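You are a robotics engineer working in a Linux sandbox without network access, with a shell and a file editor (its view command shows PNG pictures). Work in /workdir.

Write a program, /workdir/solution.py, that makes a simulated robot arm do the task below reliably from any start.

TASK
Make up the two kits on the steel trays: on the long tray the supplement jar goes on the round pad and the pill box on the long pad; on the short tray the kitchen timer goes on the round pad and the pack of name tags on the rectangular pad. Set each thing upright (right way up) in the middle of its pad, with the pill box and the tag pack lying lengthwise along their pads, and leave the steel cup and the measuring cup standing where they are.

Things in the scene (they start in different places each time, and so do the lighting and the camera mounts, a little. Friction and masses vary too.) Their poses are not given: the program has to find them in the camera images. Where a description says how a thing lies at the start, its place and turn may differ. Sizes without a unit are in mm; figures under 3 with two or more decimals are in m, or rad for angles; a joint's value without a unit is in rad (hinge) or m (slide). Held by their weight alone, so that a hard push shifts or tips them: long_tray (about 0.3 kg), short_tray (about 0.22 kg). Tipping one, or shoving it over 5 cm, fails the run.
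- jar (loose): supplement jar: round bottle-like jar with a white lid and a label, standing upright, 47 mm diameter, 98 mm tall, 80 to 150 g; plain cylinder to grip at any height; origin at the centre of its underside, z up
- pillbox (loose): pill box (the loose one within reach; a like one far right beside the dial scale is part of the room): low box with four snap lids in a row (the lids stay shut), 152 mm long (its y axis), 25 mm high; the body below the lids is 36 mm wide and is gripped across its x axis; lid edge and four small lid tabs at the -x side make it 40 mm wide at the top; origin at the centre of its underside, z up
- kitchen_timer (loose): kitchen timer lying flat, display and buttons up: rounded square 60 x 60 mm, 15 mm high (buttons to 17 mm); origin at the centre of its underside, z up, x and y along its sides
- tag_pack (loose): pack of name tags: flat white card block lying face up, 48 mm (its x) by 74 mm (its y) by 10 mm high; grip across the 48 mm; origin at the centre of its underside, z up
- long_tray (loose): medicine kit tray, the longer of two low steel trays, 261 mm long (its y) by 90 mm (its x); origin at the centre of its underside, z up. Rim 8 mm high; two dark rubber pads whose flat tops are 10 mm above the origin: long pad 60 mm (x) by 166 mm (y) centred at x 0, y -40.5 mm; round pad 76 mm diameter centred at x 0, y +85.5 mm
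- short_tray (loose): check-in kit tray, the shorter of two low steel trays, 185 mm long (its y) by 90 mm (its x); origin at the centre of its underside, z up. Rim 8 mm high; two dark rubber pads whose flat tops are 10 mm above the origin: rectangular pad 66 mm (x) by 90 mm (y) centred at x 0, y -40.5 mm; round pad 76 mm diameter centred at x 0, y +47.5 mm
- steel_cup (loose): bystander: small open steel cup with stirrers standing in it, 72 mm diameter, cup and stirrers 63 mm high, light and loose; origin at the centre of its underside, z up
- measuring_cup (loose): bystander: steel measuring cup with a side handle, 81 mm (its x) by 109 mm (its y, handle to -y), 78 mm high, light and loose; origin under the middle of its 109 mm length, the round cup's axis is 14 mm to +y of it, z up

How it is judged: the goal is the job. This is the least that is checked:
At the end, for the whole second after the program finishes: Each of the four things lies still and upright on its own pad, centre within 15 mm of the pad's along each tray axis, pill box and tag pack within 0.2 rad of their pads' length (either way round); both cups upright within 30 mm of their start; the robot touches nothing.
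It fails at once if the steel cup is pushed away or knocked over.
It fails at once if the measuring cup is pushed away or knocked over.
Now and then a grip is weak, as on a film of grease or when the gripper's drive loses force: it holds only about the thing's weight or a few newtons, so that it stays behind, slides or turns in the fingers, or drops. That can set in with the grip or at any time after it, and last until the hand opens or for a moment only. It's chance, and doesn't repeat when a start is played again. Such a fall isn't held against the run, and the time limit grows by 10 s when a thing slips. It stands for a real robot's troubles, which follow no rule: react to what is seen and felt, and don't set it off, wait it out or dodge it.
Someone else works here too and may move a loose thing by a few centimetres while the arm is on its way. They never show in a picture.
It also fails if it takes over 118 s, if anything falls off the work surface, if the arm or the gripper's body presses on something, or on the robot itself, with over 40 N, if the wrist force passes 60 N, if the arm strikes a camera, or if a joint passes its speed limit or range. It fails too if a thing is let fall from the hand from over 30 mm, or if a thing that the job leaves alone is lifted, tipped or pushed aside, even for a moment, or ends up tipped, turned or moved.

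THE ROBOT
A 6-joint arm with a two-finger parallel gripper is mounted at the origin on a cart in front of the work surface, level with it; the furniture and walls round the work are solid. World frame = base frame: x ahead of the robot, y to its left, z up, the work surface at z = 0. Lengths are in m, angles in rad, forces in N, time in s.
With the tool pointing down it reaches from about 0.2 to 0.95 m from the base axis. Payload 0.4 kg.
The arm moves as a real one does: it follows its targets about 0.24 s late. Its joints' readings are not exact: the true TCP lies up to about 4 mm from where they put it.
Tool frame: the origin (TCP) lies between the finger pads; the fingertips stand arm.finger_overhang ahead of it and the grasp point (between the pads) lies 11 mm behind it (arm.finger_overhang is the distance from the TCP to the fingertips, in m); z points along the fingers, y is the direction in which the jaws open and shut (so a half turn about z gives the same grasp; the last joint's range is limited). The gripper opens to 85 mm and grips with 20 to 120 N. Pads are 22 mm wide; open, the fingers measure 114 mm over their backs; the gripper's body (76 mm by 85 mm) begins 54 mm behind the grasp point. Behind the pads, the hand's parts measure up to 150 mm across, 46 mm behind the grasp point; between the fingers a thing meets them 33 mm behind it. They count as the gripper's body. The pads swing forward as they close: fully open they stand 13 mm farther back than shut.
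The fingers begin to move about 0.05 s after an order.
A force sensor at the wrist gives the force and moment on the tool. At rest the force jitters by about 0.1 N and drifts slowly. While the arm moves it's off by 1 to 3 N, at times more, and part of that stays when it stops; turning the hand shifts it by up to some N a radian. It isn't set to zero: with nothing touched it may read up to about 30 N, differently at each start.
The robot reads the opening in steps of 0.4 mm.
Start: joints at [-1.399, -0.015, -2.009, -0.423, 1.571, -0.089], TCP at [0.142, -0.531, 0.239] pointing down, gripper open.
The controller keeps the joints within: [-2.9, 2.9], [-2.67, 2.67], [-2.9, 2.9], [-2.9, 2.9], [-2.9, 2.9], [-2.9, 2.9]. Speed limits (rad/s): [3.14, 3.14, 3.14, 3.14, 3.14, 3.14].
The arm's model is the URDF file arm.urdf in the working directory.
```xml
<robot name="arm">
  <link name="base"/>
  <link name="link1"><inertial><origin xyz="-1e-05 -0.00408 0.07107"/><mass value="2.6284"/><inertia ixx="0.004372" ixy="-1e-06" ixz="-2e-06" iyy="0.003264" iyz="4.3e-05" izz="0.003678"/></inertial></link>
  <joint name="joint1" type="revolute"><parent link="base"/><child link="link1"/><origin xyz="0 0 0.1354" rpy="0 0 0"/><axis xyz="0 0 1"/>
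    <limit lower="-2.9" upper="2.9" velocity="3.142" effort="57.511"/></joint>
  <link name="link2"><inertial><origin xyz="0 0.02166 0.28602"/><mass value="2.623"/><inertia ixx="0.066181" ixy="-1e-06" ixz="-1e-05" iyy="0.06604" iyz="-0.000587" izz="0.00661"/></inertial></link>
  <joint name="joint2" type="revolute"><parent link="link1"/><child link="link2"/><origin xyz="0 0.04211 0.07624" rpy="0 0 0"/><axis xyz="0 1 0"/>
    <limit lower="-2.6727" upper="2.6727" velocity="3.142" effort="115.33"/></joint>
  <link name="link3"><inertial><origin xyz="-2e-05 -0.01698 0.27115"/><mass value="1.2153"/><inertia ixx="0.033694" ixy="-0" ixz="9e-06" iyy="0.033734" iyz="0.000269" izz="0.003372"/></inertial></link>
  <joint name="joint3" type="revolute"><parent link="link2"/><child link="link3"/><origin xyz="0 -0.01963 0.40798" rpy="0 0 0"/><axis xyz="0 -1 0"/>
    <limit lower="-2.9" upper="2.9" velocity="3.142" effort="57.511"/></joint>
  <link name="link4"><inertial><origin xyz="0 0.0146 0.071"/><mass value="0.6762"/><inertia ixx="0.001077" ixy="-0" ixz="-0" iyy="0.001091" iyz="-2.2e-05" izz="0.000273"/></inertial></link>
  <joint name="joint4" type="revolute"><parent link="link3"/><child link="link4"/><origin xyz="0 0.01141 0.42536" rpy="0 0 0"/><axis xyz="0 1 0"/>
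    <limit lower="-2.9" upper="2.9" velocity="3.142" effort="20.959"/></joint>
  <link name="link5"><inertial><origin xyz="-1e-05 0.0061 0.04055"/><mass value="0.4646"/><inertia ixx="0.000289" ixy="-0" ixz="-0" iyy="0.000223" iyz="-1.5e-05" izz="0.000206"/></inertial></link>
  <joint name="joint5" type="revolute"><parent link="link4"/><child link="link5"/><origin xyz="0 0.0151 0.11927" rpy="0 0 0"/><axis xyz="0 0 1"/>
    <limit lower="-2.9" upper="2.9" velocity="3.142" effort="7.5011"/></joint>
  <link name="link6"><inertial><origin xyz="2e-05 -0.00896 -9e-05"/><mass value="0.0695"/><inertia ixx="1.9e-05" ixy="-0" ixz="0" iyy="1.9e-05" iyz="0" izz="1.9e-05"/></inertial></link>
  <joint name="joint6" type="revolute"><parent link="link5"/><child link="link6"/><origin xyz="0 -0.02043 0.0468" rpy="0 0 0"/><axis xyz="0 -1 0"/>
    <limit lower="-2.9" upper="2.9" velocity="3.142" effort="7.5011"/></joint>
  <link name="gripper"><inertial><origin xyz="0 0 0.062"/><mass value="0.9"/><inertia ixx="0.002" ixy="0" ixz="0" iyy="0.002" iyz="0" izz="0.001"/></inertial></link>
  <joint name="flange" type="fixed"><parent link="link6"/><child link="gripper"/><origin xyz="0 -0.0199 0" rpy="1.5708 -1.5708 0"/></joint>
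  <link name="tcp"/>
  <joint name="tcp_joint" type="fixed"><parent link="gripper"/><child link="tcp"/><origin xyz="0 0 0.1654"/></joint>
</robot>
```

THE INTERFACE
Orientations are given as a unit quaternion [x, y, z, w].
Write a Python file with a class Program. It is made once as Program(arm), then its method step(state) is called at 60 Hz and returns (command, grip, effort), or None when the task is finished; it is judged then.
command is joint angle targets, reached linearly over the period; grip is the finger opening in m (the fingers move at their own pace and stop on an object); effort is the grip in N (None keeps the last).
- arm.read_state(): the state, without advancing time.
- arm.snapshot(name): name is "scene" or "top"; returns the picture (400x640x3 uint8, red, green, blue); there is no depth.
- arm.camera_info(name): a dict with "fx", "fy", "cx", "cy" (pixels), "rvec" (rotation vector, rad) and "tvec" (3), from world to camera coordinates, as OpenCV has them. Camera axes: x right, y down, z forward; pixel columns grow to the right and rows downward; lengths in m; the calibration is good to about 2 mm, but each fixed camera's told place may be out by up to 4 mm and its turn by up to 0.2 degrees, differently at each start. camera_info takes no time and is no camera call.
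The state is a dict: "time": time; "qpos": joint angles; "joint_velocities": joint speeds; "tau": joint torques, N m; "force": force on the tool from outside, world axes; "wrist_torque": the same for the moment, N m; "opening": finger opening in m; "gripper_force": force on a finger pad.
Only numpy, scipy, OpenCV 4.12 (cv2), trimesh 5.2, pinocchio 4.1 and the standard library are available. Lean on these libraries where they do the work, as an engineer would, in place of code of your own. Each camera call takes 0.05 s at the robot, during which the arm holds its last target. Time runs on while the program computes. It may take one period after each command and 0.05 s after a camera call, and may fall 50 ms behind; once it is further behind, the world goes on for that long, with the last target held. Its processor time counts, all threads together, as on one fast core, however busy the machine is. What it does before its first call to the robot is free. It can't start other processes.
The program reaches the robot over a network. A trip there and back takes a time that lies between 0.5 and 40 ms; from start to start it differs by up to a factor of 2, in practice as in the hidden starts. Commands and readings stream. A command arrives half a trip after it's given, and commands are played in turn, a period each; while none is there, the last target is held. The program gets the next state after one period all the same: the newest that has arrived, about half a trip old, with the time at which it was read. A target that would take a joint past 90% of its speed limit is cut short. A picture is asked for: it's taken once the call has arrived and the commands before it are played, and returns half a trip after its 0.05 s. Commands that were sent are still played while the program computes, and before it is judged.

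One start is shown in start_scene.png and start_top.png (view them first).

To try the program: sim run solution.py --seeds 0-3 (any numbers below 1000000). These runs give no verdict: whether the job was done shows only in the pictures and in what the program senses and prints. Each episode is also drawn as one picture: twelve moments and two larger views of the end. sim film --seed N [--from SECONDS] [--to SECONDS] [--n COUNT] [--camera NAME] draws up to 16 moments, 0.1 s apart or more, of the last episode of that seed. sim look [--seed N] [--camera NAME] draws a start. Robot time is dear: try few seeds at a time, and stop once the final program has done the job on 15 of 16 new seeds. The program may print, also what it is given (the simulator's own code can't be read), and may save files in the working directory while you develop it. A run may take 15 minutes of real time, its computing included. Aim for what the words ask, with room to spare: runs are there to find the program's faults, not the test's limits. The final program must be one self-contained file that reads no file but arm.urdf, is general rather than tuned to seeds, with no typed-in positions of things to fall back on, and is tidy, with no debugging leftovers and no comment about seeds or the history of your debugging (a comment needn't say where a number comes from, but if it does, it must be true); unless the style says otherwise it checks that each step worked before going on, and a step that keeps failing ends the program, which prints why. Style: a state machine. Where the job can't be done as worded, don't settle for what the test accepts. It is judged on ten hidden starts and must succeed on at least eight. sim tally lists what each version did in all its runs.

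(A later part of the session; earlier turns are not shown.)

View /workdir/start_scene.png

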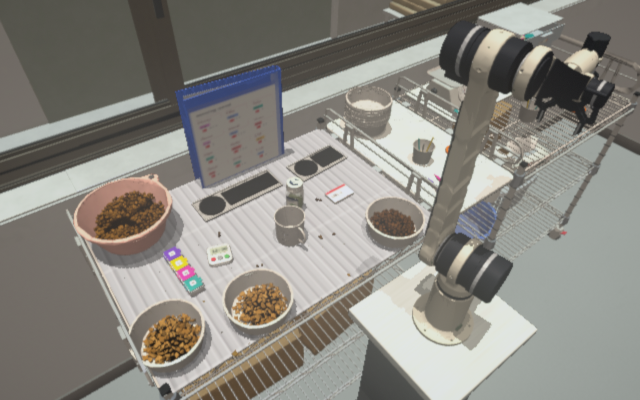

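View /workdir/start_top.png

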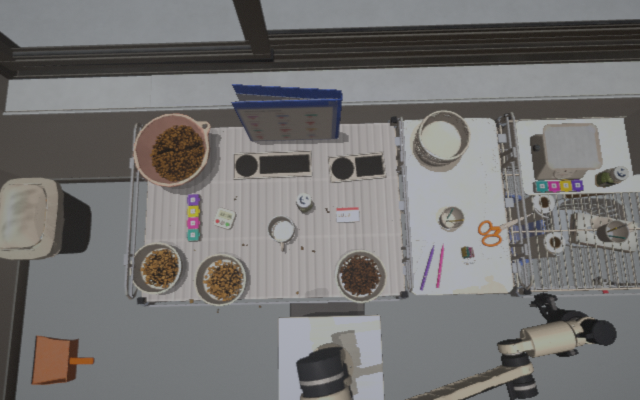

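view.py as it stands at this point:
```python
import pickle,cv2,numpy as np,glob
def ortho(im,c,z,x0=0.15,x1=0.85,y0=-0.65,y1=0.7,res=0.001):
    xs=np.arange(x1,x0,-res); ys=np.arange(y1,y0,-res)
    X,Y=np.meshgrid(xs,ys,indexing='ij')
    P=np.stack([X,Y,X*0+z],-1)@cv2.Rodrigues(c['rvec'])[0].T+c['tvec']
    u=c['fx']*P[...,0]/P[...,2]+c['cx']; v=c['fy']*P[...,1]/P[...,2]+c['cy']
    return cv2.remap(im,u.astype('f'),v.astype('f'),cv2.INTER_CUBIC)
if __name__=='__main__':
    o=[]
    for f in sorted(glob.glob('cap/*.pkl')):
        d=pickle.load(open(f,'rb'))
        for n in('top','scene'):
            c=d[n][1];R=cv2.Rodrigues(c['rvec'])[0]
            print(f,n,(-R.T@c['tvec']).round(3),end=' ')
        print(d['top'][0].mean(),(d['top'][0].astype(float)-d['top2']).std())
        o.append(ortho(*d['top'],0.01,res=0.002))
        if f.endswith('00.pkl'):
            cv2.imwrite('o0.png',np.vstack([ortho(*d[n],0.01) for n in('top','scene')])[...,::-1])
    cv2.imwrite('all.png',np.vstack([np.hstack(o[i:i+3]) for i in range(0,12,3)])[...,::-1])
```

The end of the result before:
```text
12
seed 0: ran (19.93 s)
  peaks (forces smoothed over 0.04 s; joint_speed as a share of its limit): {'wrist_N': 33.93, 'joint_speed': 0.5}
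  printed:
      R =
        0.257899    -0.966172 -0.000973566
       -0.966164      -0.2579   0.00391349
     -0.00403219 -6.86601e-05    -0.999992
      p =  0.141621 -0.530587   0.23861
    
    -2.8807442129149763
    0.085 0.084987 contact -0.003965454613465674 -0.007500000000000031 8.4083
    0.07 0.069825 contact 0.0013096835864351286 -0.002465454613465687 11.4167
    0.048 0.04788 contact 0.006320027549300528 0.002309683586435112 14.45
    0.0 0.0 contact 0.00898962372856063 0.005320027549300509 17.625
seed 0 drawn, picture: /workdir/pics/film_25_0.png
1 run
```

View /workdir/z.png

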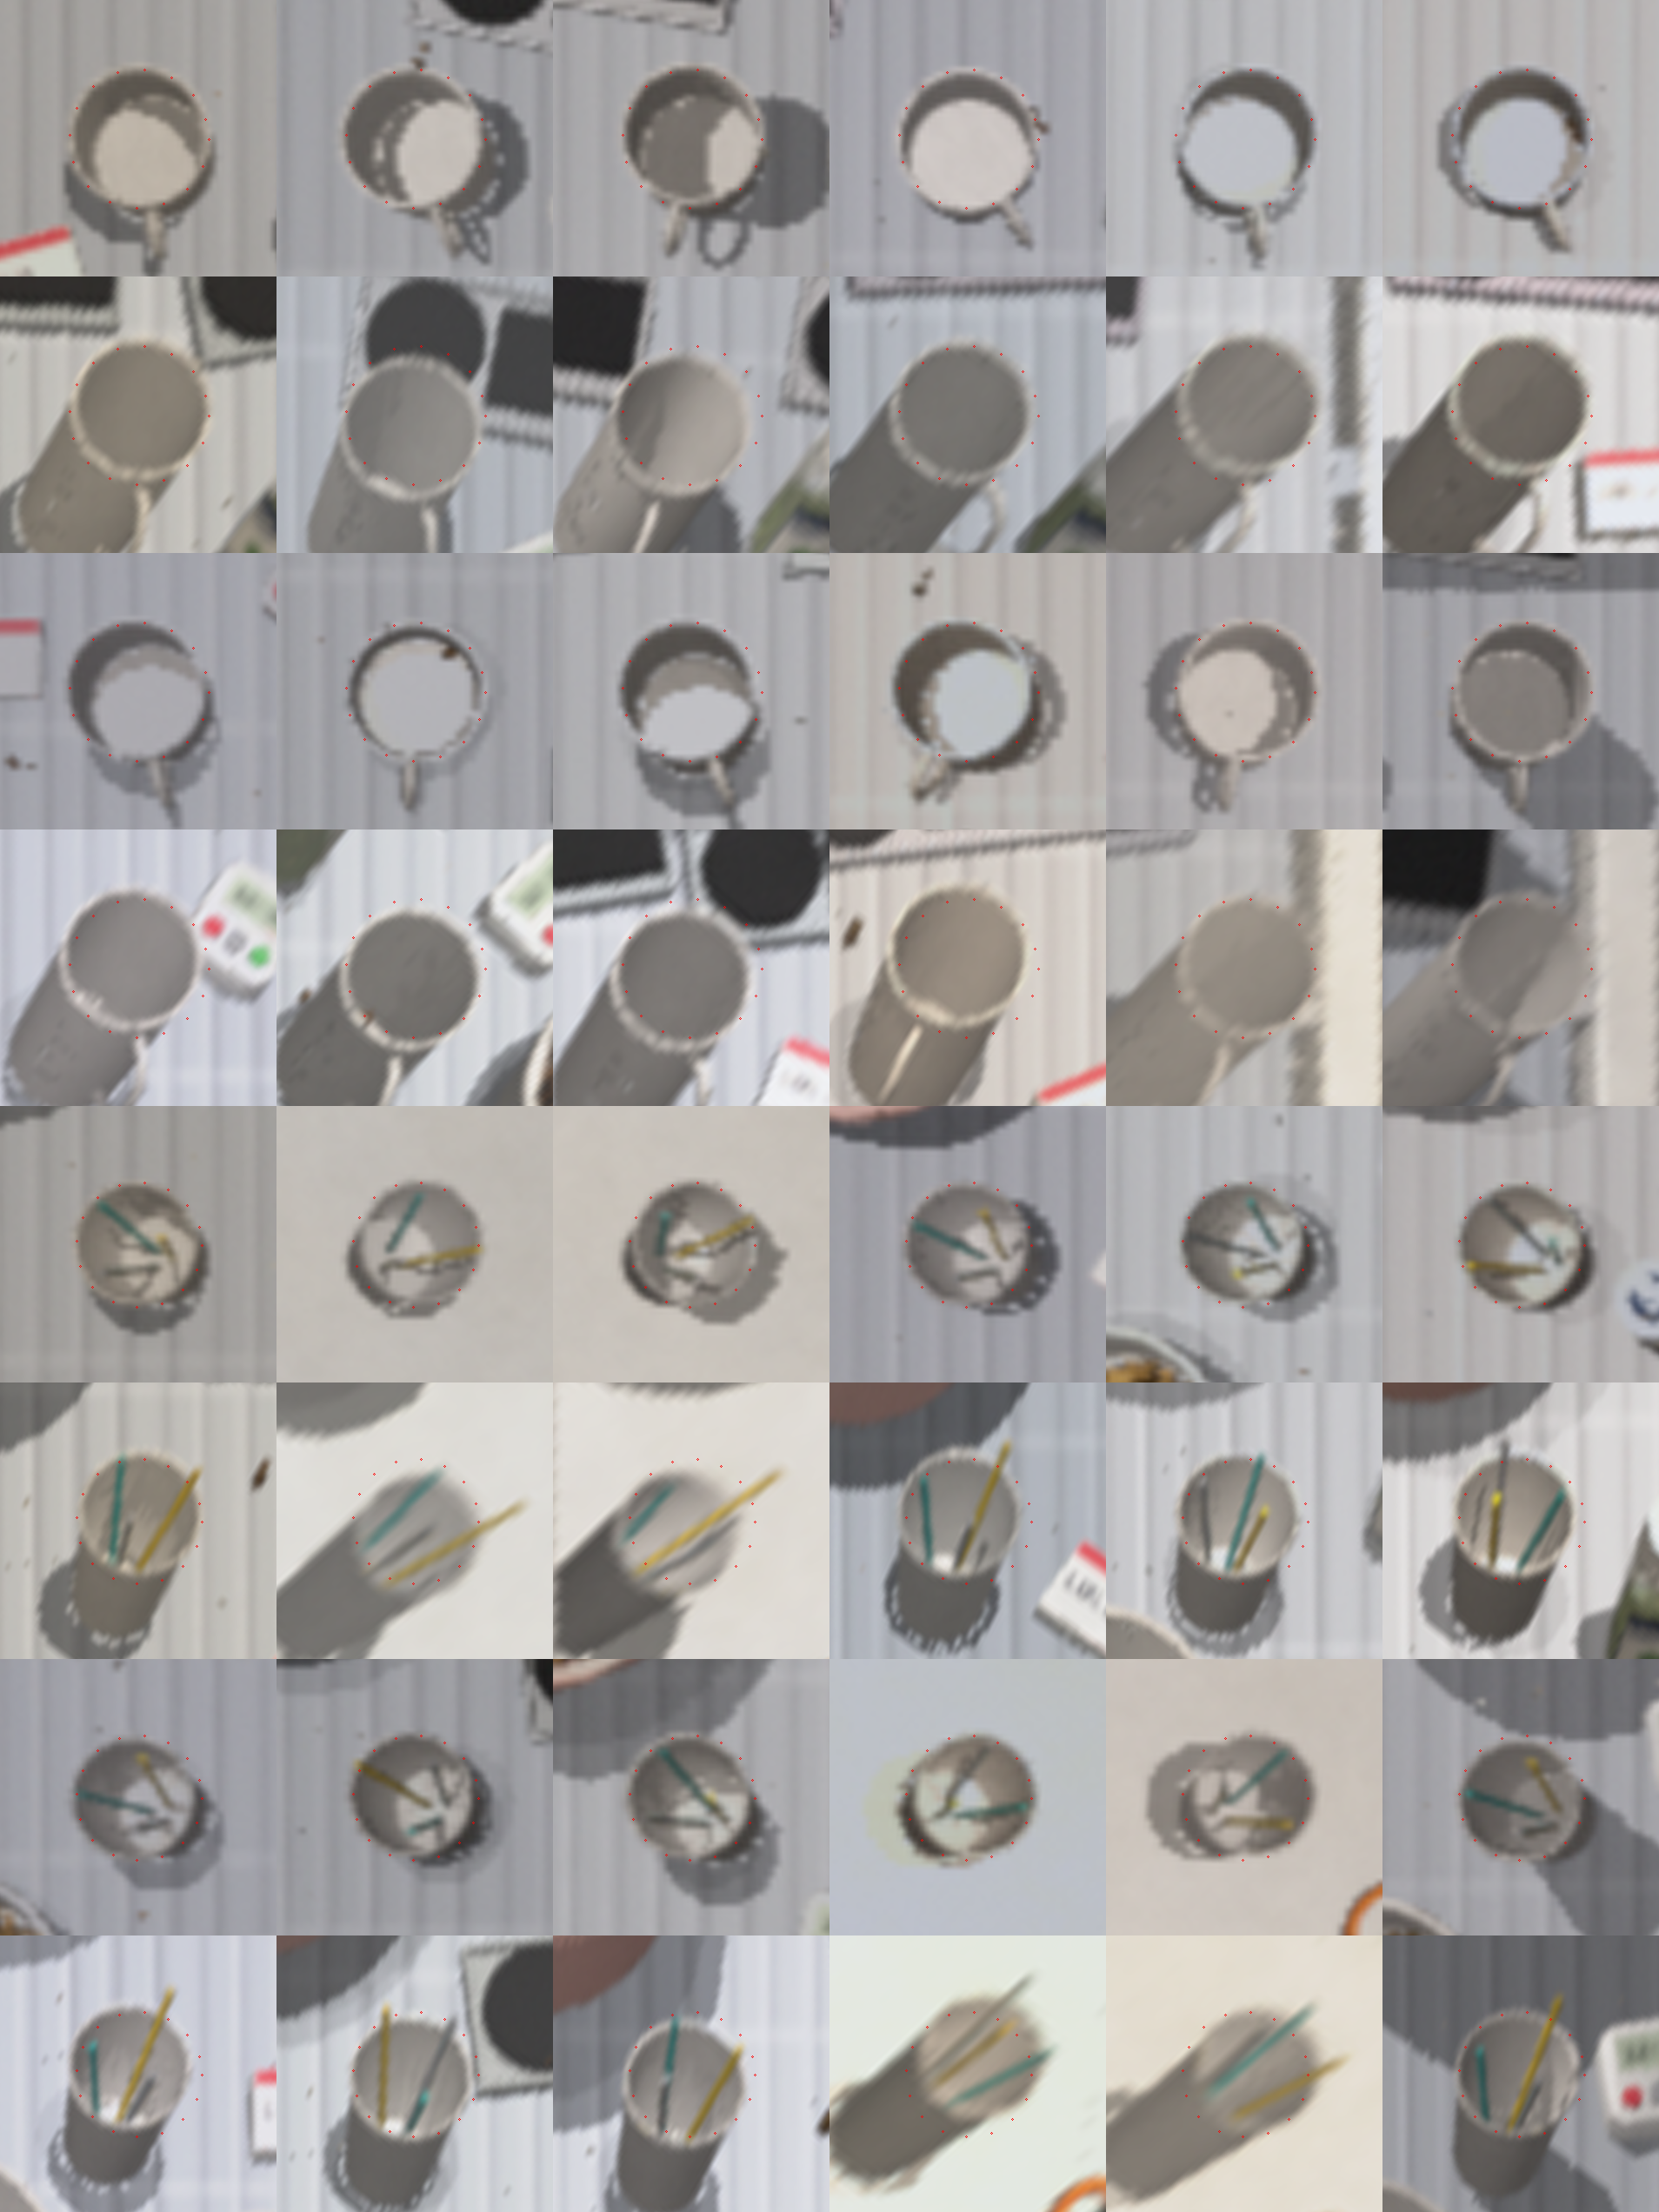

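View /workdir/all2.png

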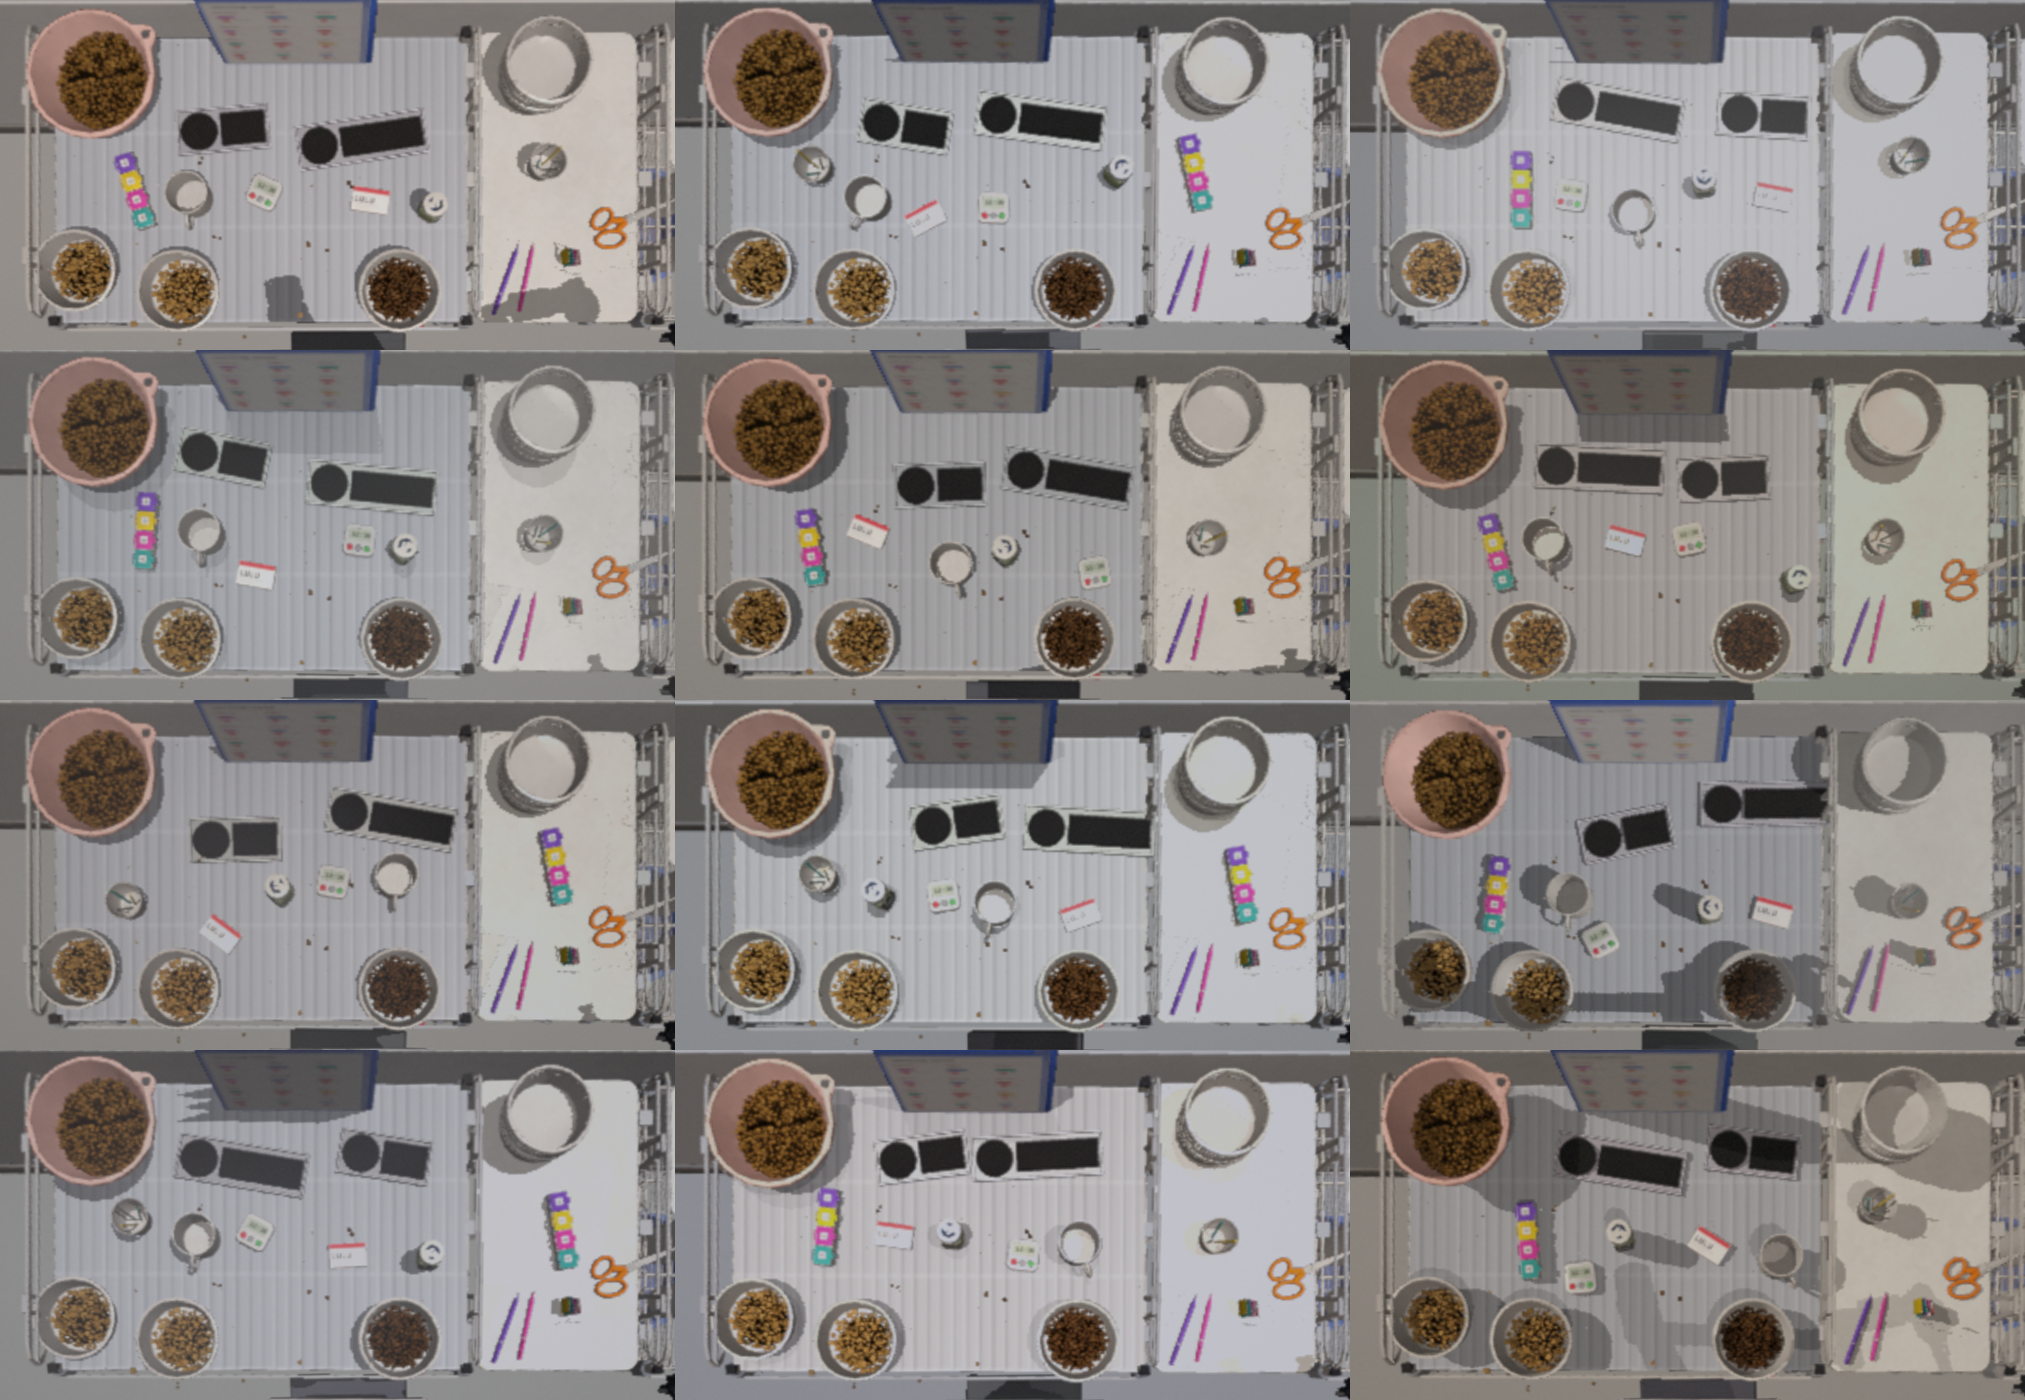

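```bash
cd /workdir; cat > v6.py <<'E'
from view import *
np.set_printoptions(suppress=True,linewidth=200,precision=2)
L,ims=pickle.load(open('dyn.pkl','rb'));L=np.array(L)
def show(a,b,s):
    for r in L[(L[:,0]>a)&(L[:,0]<b)][::s]: print('%.2f'%r[0],r[1:4]*1e3,r[4:7]*1e3,r[7:10]-L[0,7:10],'%.1f'%(r[10]*1e3),r[11])
show(0,5.2,9);print();show(8.3,9,2);print();show(14.3,15.1,2);print();show(15.3,16.6,4)
D=[pickle.load(open(f,'rb')) for f in sorted(glob.glob('cap/*.pkl'))]
rows=[]
for n in('top','scene'):
    r=[np.median([ortho(*d[n],z,.35,.8,-.34,-.14,.0006) for d in D],0).astype('uint8')[:740,:330].copy() for z in(0,.04,.08)]+[ortho(*D[i][n],.01,.35,.8,-.34,-.14,.0006)[:740,:330].copy() for i in(19,20)]
    for m in r:
        for y in(-.2,-.22,-.24,-.26,-.28): m[::6,int((-.14-y)/.0006)]=(255,0,0)
    rows.append(np.hstack(r))
cv2.imwrite('z.png',np.vstack(rows)[...,::-1])
cv2.imwrite('z2.png',np.vstack([np.hstack([cv2.resize(ims[i][n][0],None,fx=1.5,fy=1.5) for n in('top','scene')]) for i in(0,1)])[...,::-1])
E
python v6.py
```

View /workdir/z.png

View /workdir/z2.png

```text
0.02 [ 141.64 -530.52  238.61] [ 141.62 -530.57  238.58] [0.11 0.01 0.02] 85.4 0.0
0.17 [ 144.65 -521.33  238.65] [ 141.62 -530.59  239.09] [-0.    0.17 -0.04] 85.0 0.0
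0.32 [ 156.25 -485.97  238.8 ] [ 141.92 -526.8   241.01] [-0.22 -0.73  0.64] 85.0 0.0
0.47 [ 176.55 -424.06  239.06] [ 149.88 -504.3   240.85] [-0.42 -1.08 -0.2 ] 85.0 0.0
0.62 [ 201.44 -348.11  239.38] [ 166.3 -459.   242.4] [-1.46 -0.37 -0.73] 85.0 0.0
0.77 [ 224.98 -276.32  239.68] [ 189.66 -395.03  244.48] [-2.29 -0.8   1.81] 85.0 0.0
0.92 [ 241.72 -225.26  239.89] [ 215.25 -324.83  245.38] [-0.53 -0.49 -1.59] 85.0 0.0
1.07 [ 249.14 -202.61  239.99] [ 235.37 -264.24  244.6 ] [-0.17  2.25 -0.06] 85.0 0.0
1.22 [ 250. -200.  240.] [ 245.94 -225.65  243.41] [ 1.01  1.2  -0.81] 85.0 0.0
1.37 [ 250. -200.  240.] [ 249.7  -208.35  242.42] [-0.19  1.42 -0.44] 85.0 0.0
1.52 [ 250. -200.  240.] [ 250.19 -202.56  241.09] [ 0.05  0.41 -0.15] 85.0 0.0
1.67 [ 250. -200.  240.] [ 250.12 -200.87  240.42] [ 0.23  0.09 -0.23] 85.0 0.0
1.93 [ 250.37 -198.1   239.76] [ 249.99 -200.2   240.06] [ 0.36  0.11 -0.33] 85.0 0.0
2.08 [ 252.98 -184.58  238.01] [ 249.79 -199.38  239.87] [ 0.08 -0.11 -0.36] 85.0 0.0
2.23 [ 258.92 -153.9   234.05] [ 250.79 -191.8   238.8 ] [-0.65 -0.68  0.19] 85.0 0.0
2.38 [ 267.91 -107.49  228.06] [ 255.63 -170.57  236.24] [-1.04 -0.95  0.02] 85.0 0.0
2.52 [278.75 -51.46 220.83] [ 264.01 -134.72  231.76] [-1.32 -0.92 -0.04] 85.0 0.0
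2.67 [289.79   5.59 213.47] [275.05 -87.07 225.55] [ 0.5  -0.03 -0.35] 85.0 0.0
2.83 [299.31  54.79 207.12] [286.21 -33.63 218.55] [-0.11  0.5   0.2 ] 85.0 0.0
2.98 [305.99  89.29 202.67] [296.2   19.24 212.16] [ 0.81 -0.24  0.41] 85.0 0.0
3.12 [309.31 106.42 200.46] [301.19  61.41 203.7 ] [ 0.29  0.64 -0.85] 85.0 0.0
3.27 [310. 110. 200.] [304.6   89.31 199.62] [0.56 0.46 0.28] 85.0 0.0
3.42 [310.   110.   196.73] [306.23 103.12 197.84] [-0.11  0.12 -0.12] 85.0 0.0
3.58 [310.  110.  175.9] [308.69 108.07 197.35] [-0.07 -0.18 -0.57] 85.0 0.0
3.73 [310. 110. 136.] [311.83 109.91 188.08] [-0.5  -0.11  0.81] 85.0 0.0
3.88 [310.   110.    88.93] [313.47 110.64 159.5 ] [1.05 0.5  0.97] 85.0 0.0
4.03 [310.   110.    50.72] [315.24 111.11 118.85] [-0.1   0.87  0.23] 85.0 0.0
4.17 [310.   110.    32.25] [315.31 111.13  78.34] [ 0.46 -1.05 -0.3 ] 85.0 0.0
4.33 [310. 110.  30.] [313.93 109.86  50.18] [-0.36  0.22 -0.63] 85.0 0.0
4.47 [310. 110.  30.] [312.75 109.45  37.44] [ 0.51  0.51 -0.59] 85.0 0.0
4.62 [310. 110.  30.] [311.91 109.38  32.91] [ 0.33 -0.23 -0.11] 85.0 0.0
4.78 [310. 110.  30.] [310.98 109.66  31.16] [ 0.14 -0.28 -0.  ] 85.0 0.0
4.92 [310. 110.  30.] [310.45 109.87  30.48] [ 0.33 -0.   -0.08] 85.0 0.0
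5.08 [310. 110.  30.] [310.2  110.01  30.22] [ 0.35 -0.16 -0.19] 85.0 0.0

8.31 [310.   110.    -6.25] [309.74 110.01  -2.61] [ 0.09 -0.17  0.28] 85.0 0.0
8.34 [310.   110.    -6.75] [309.69 110.    -3.13] [ 0.07 -0.25  0.71] 85.0 0.0
8.38 [310.   110.    -7.25] [309.66 109.99  -3.65] [ 0.2  -0.37 -0.03] 85.0 0.0
8.41 [310.   110.    -2.97] [309.78 109.99  -3.97] [-4.79 -1.08  8.08] 85.0 3.8026986859040335
8.44 [310.   110.    -2.97] [309.93 109.96  -4.14] [-11.29  -2.08  18.27] 85.0 9.213552176370285
8.47 [310.   110.    -2.97] [310.05 110.07  -4.17] [-12.87  -4.09  26.77] 85.0 13.416659370996058
8.51 [310.   110.    -2.97] [310.05 110.06  -4.16] [-12.1   -3.06  26.34] 85.0 13.217178632039577
8.54 [310.   110.    -2.97] [310.04 110.08  -4.11] [-9.14 -3.14 20.18] 85.0 9.983354780852096
8.57 [310.   110.    -2.97] [310.   110.08  -4.09] [-6.82 -2.08 14.48] 85.0 7.257552860537544
8.61 [310.   110.    -2.97] [309.94 110.07  -4.05] [-2.35 -1.4   6.94] 85.0 3.472337946295738
8.64 [310.   110.    -2.97] [309.95 110.05  -4.  ] [ 0.2  -0.24  2.83] 85.0 1.4425220449720655
8.68 [310.   110.    -2.97] [309.89 110.04  -3.95] [1.67 0.11 1.28] 85.0 0.6534123679739423
8.71 [310.   110.    -2.97] [309.79 110.03  -3.93] [1.68 0.   1.65] 85.0 0.7394554861821234
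8.74 [310.   110.    -2.97] [309.68 110.01  -3.9 ] [1.76 0.23 1.55] 85.0 0.723696126951836
8.78 [310.   110.    -2.97] [309.6  109.97  -3.87] [2.1  0.2  1.21] 85.0 0.6477435043780133
8.81 [310.   110.    -2.97] [309.52 109.87  -3.85] [1.5  0.23 1.02] 85.0 0.555666972650215
8.84 [310.   110.    -2.97] [309.45 109.89  -3.81] [1.14 0.27 0.9 ] 85.0 0.4736586603394244
8.88 [310.   110.    -2.97] [309.38 109.91  -3.79] [0.96 0.12 0.5 ] 85.0 0.3719201815692941
8.91 [310.   110.    -2.95] [309.32 109.93  -3.77] [ 0.8  -0.01  0.61] 85.0 0.2616476333787432

14.32 [310.   110.     4.06] [310.85 110.15   8.21] [0.09 0.08 0.3 ] 47.9 0.0
14.35 [310.   110.     3.56] [310.88 110.16   7.73] [ 0.38 -0.02  0.1 ] 47.9 0.0
14.38 [310.   110.     3.06] [310.87 110.15   7.21] [ 0.34 -0.35  0.11] 47.9 0.0
14.42 [310.   110.     2.56] [310.9  110.16   6.74] [ 0.57 -0.    0.22] 47.9 0.0
14.45 [310.   110.     7.32] [310.95 110.17   6.32] [-2.8  -0.6   6.03] 47.9 2.438420408143429
14.48 [310.   110.     7.32] [311.06 110.22   6.19] [-12.84  -2.72  24.9 ] 47.9 12.333189313067123
14.52 [310.   110.     7.32] [311.07 110.21   6.15] [-15.63  -3.41  32.46] 47.9 16.294843470677733
14.55 [310.   110.     7.32] [311.09 110.23   6.17] [-12.86  -3.05  27.99] 47.9 13.928263074631104
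14.58 [310.   110.     7.32] [311.1  110.24   6.24] [-8.42 -2.01 18.77] 47.9 9.452018367592245
14.62 [310.   110.     7.32] [311.05 110.24   6.28] [-3.42 -1.11 10.72] 47.9 5.35651869722642
14.65 [310.   110.     7.32] [310.95 110.25   6.32] [1.34 0.04 2.9 ] 47.9 1.4524534631902242
14.68 [310.   110.     7.32] [310.77 110.19   6.33] [1.7  0.44 1.57] 47.9 0.7854227162897587
14.72 [310.   110.     7.32] [310.63 110.16   6.37] [1.59 0.16 1.4 ] 47.9 0.6844621208074386
14.75 [310.   110.     7.32] [310.46 110.12   6.39] [1.37 0.14 1.28] 47.9 0.6270006966224173
14.78 [310.   110.     7.32] [310.29 110.06   6.4 ] [1.26 0.38 1.18] 47.9 0.5083209077929496
14.82 [310.   110.     7.32] [310.14 110.     6.43] [0.91 0.31 0.83] 47.9 0.35809221321983387
14.85 [310.   110.     7.32] [310.01 109.94   6.47] [0.67 0.07 0.39] 47.9 0.20782053004950285
14.88 [310.   110.     7.32] [309.87 109.86   6.48] [ 0.37 -0.17 -0.04] 47.9 0.056163452100008726
14.92 [310.   110.     7.32] [309.81 109.8    6.51] [ 0.42 -0.28 -0.19] 47.9 0.0
14.95 [310.   110.     7.33] [309.83 109.8    6.62] [ 0.34 -0.08 -0.09] 47.9 0.0
15.09 [310.   110.     7.59] [309.96 109.77   6.98] [0.17 0.07 0.14] 47.9 0.0

15.31 [310.   110.    20.75] [309.91 109.52   8.73] [ 0.03 -0.04 -0.55] 47.9 0.0
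15.38 [310.   110.    23.72] [309.98 109.08  11.11] [ 0.55 -0.4  -0.23] 47.9 0.0
15.44 [310.   110.    24.32] [310.02 108.12  14.21] [ 0.42 -0.13  0.03] 47.9 0.0
15.51 [310.   110.    24.32] [309.81 108.21  17.26] [ 0.3  -0.18  0.02] 47.9 0.0
15.57 [310.   110.    24.32] [309.43 108.7   19.56] [ 0.35 -0.55  0.17] 39.5 0.0
15.64 [310.   110.    24.32] [309.05 109.27  21.1 ] [ 0.92 -0.26 -0.28] 29.9 0.0
15.71 [310.   110.    24.32] [308.92 109.91  22.18] [0.84 0.18 0.3 ] 19.6 0.0
15.78 [310.   110.    24.32] [308.91 110.79  22.92] [ 0.44  0.25 -0.38] 9.6 0.0
15.84 [310.   110.    24.32] [309.02 111.26  23.41] [ 0.21  0.18 -0.26] 0.8 0.0
15.91 [310.   110.    24.32] [309.2  111.18  23.72] [ 0.19  0.3  -0.3 ] 0.0 0.0
15.97 [310.   110.    24.32] [309.32 111.07  23.91] [ 0.13  0.36 -0.19] 0.0 0.0
16.04 [310.   110.    24.32] [309.44 110.98  24.04] [ 0.31 -0.08 -0.09] 0.0 0.0
16.11 [310.   110.    24.32] [309.57 110.8   24.13] [ 0.19  0.09 -0.16] 0.0 0.0
16.18 [310.   110.    24.32] [309.65 110.63  24.17] [ 0.17  0.11 -0.1 ] 0.0 0.0
16.24 [310.   110.    24.32] [309.76 110.46  24.23] [ 0.21 -0.01 -0.06] 0.0 0.0
16.31 [310.   110.    24.32] [309.82 110.32  24.24] [ 0.13 -0.17 -0.03] 0.0 0.0
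16.38 [310.   110.    23.82] [309.87 110.22  24.26] [-0.07 -0.13 -0.13] 0.0 0.0
16.44 [310.   110.    22.82] [309.92 110.13  24.28] [-0.03 -0.09 -0.12] 0.0 0.0
16.51 [310.   110.    21.82] [309.95 110.08  24.28] [ 0.19  0.15 -0.06] 0.0 0.0
16.57 [310.   110.    20.82] [310.01 110.05  24.03] [ 0.07  0.09 -0.18] 0.0 0.0
```

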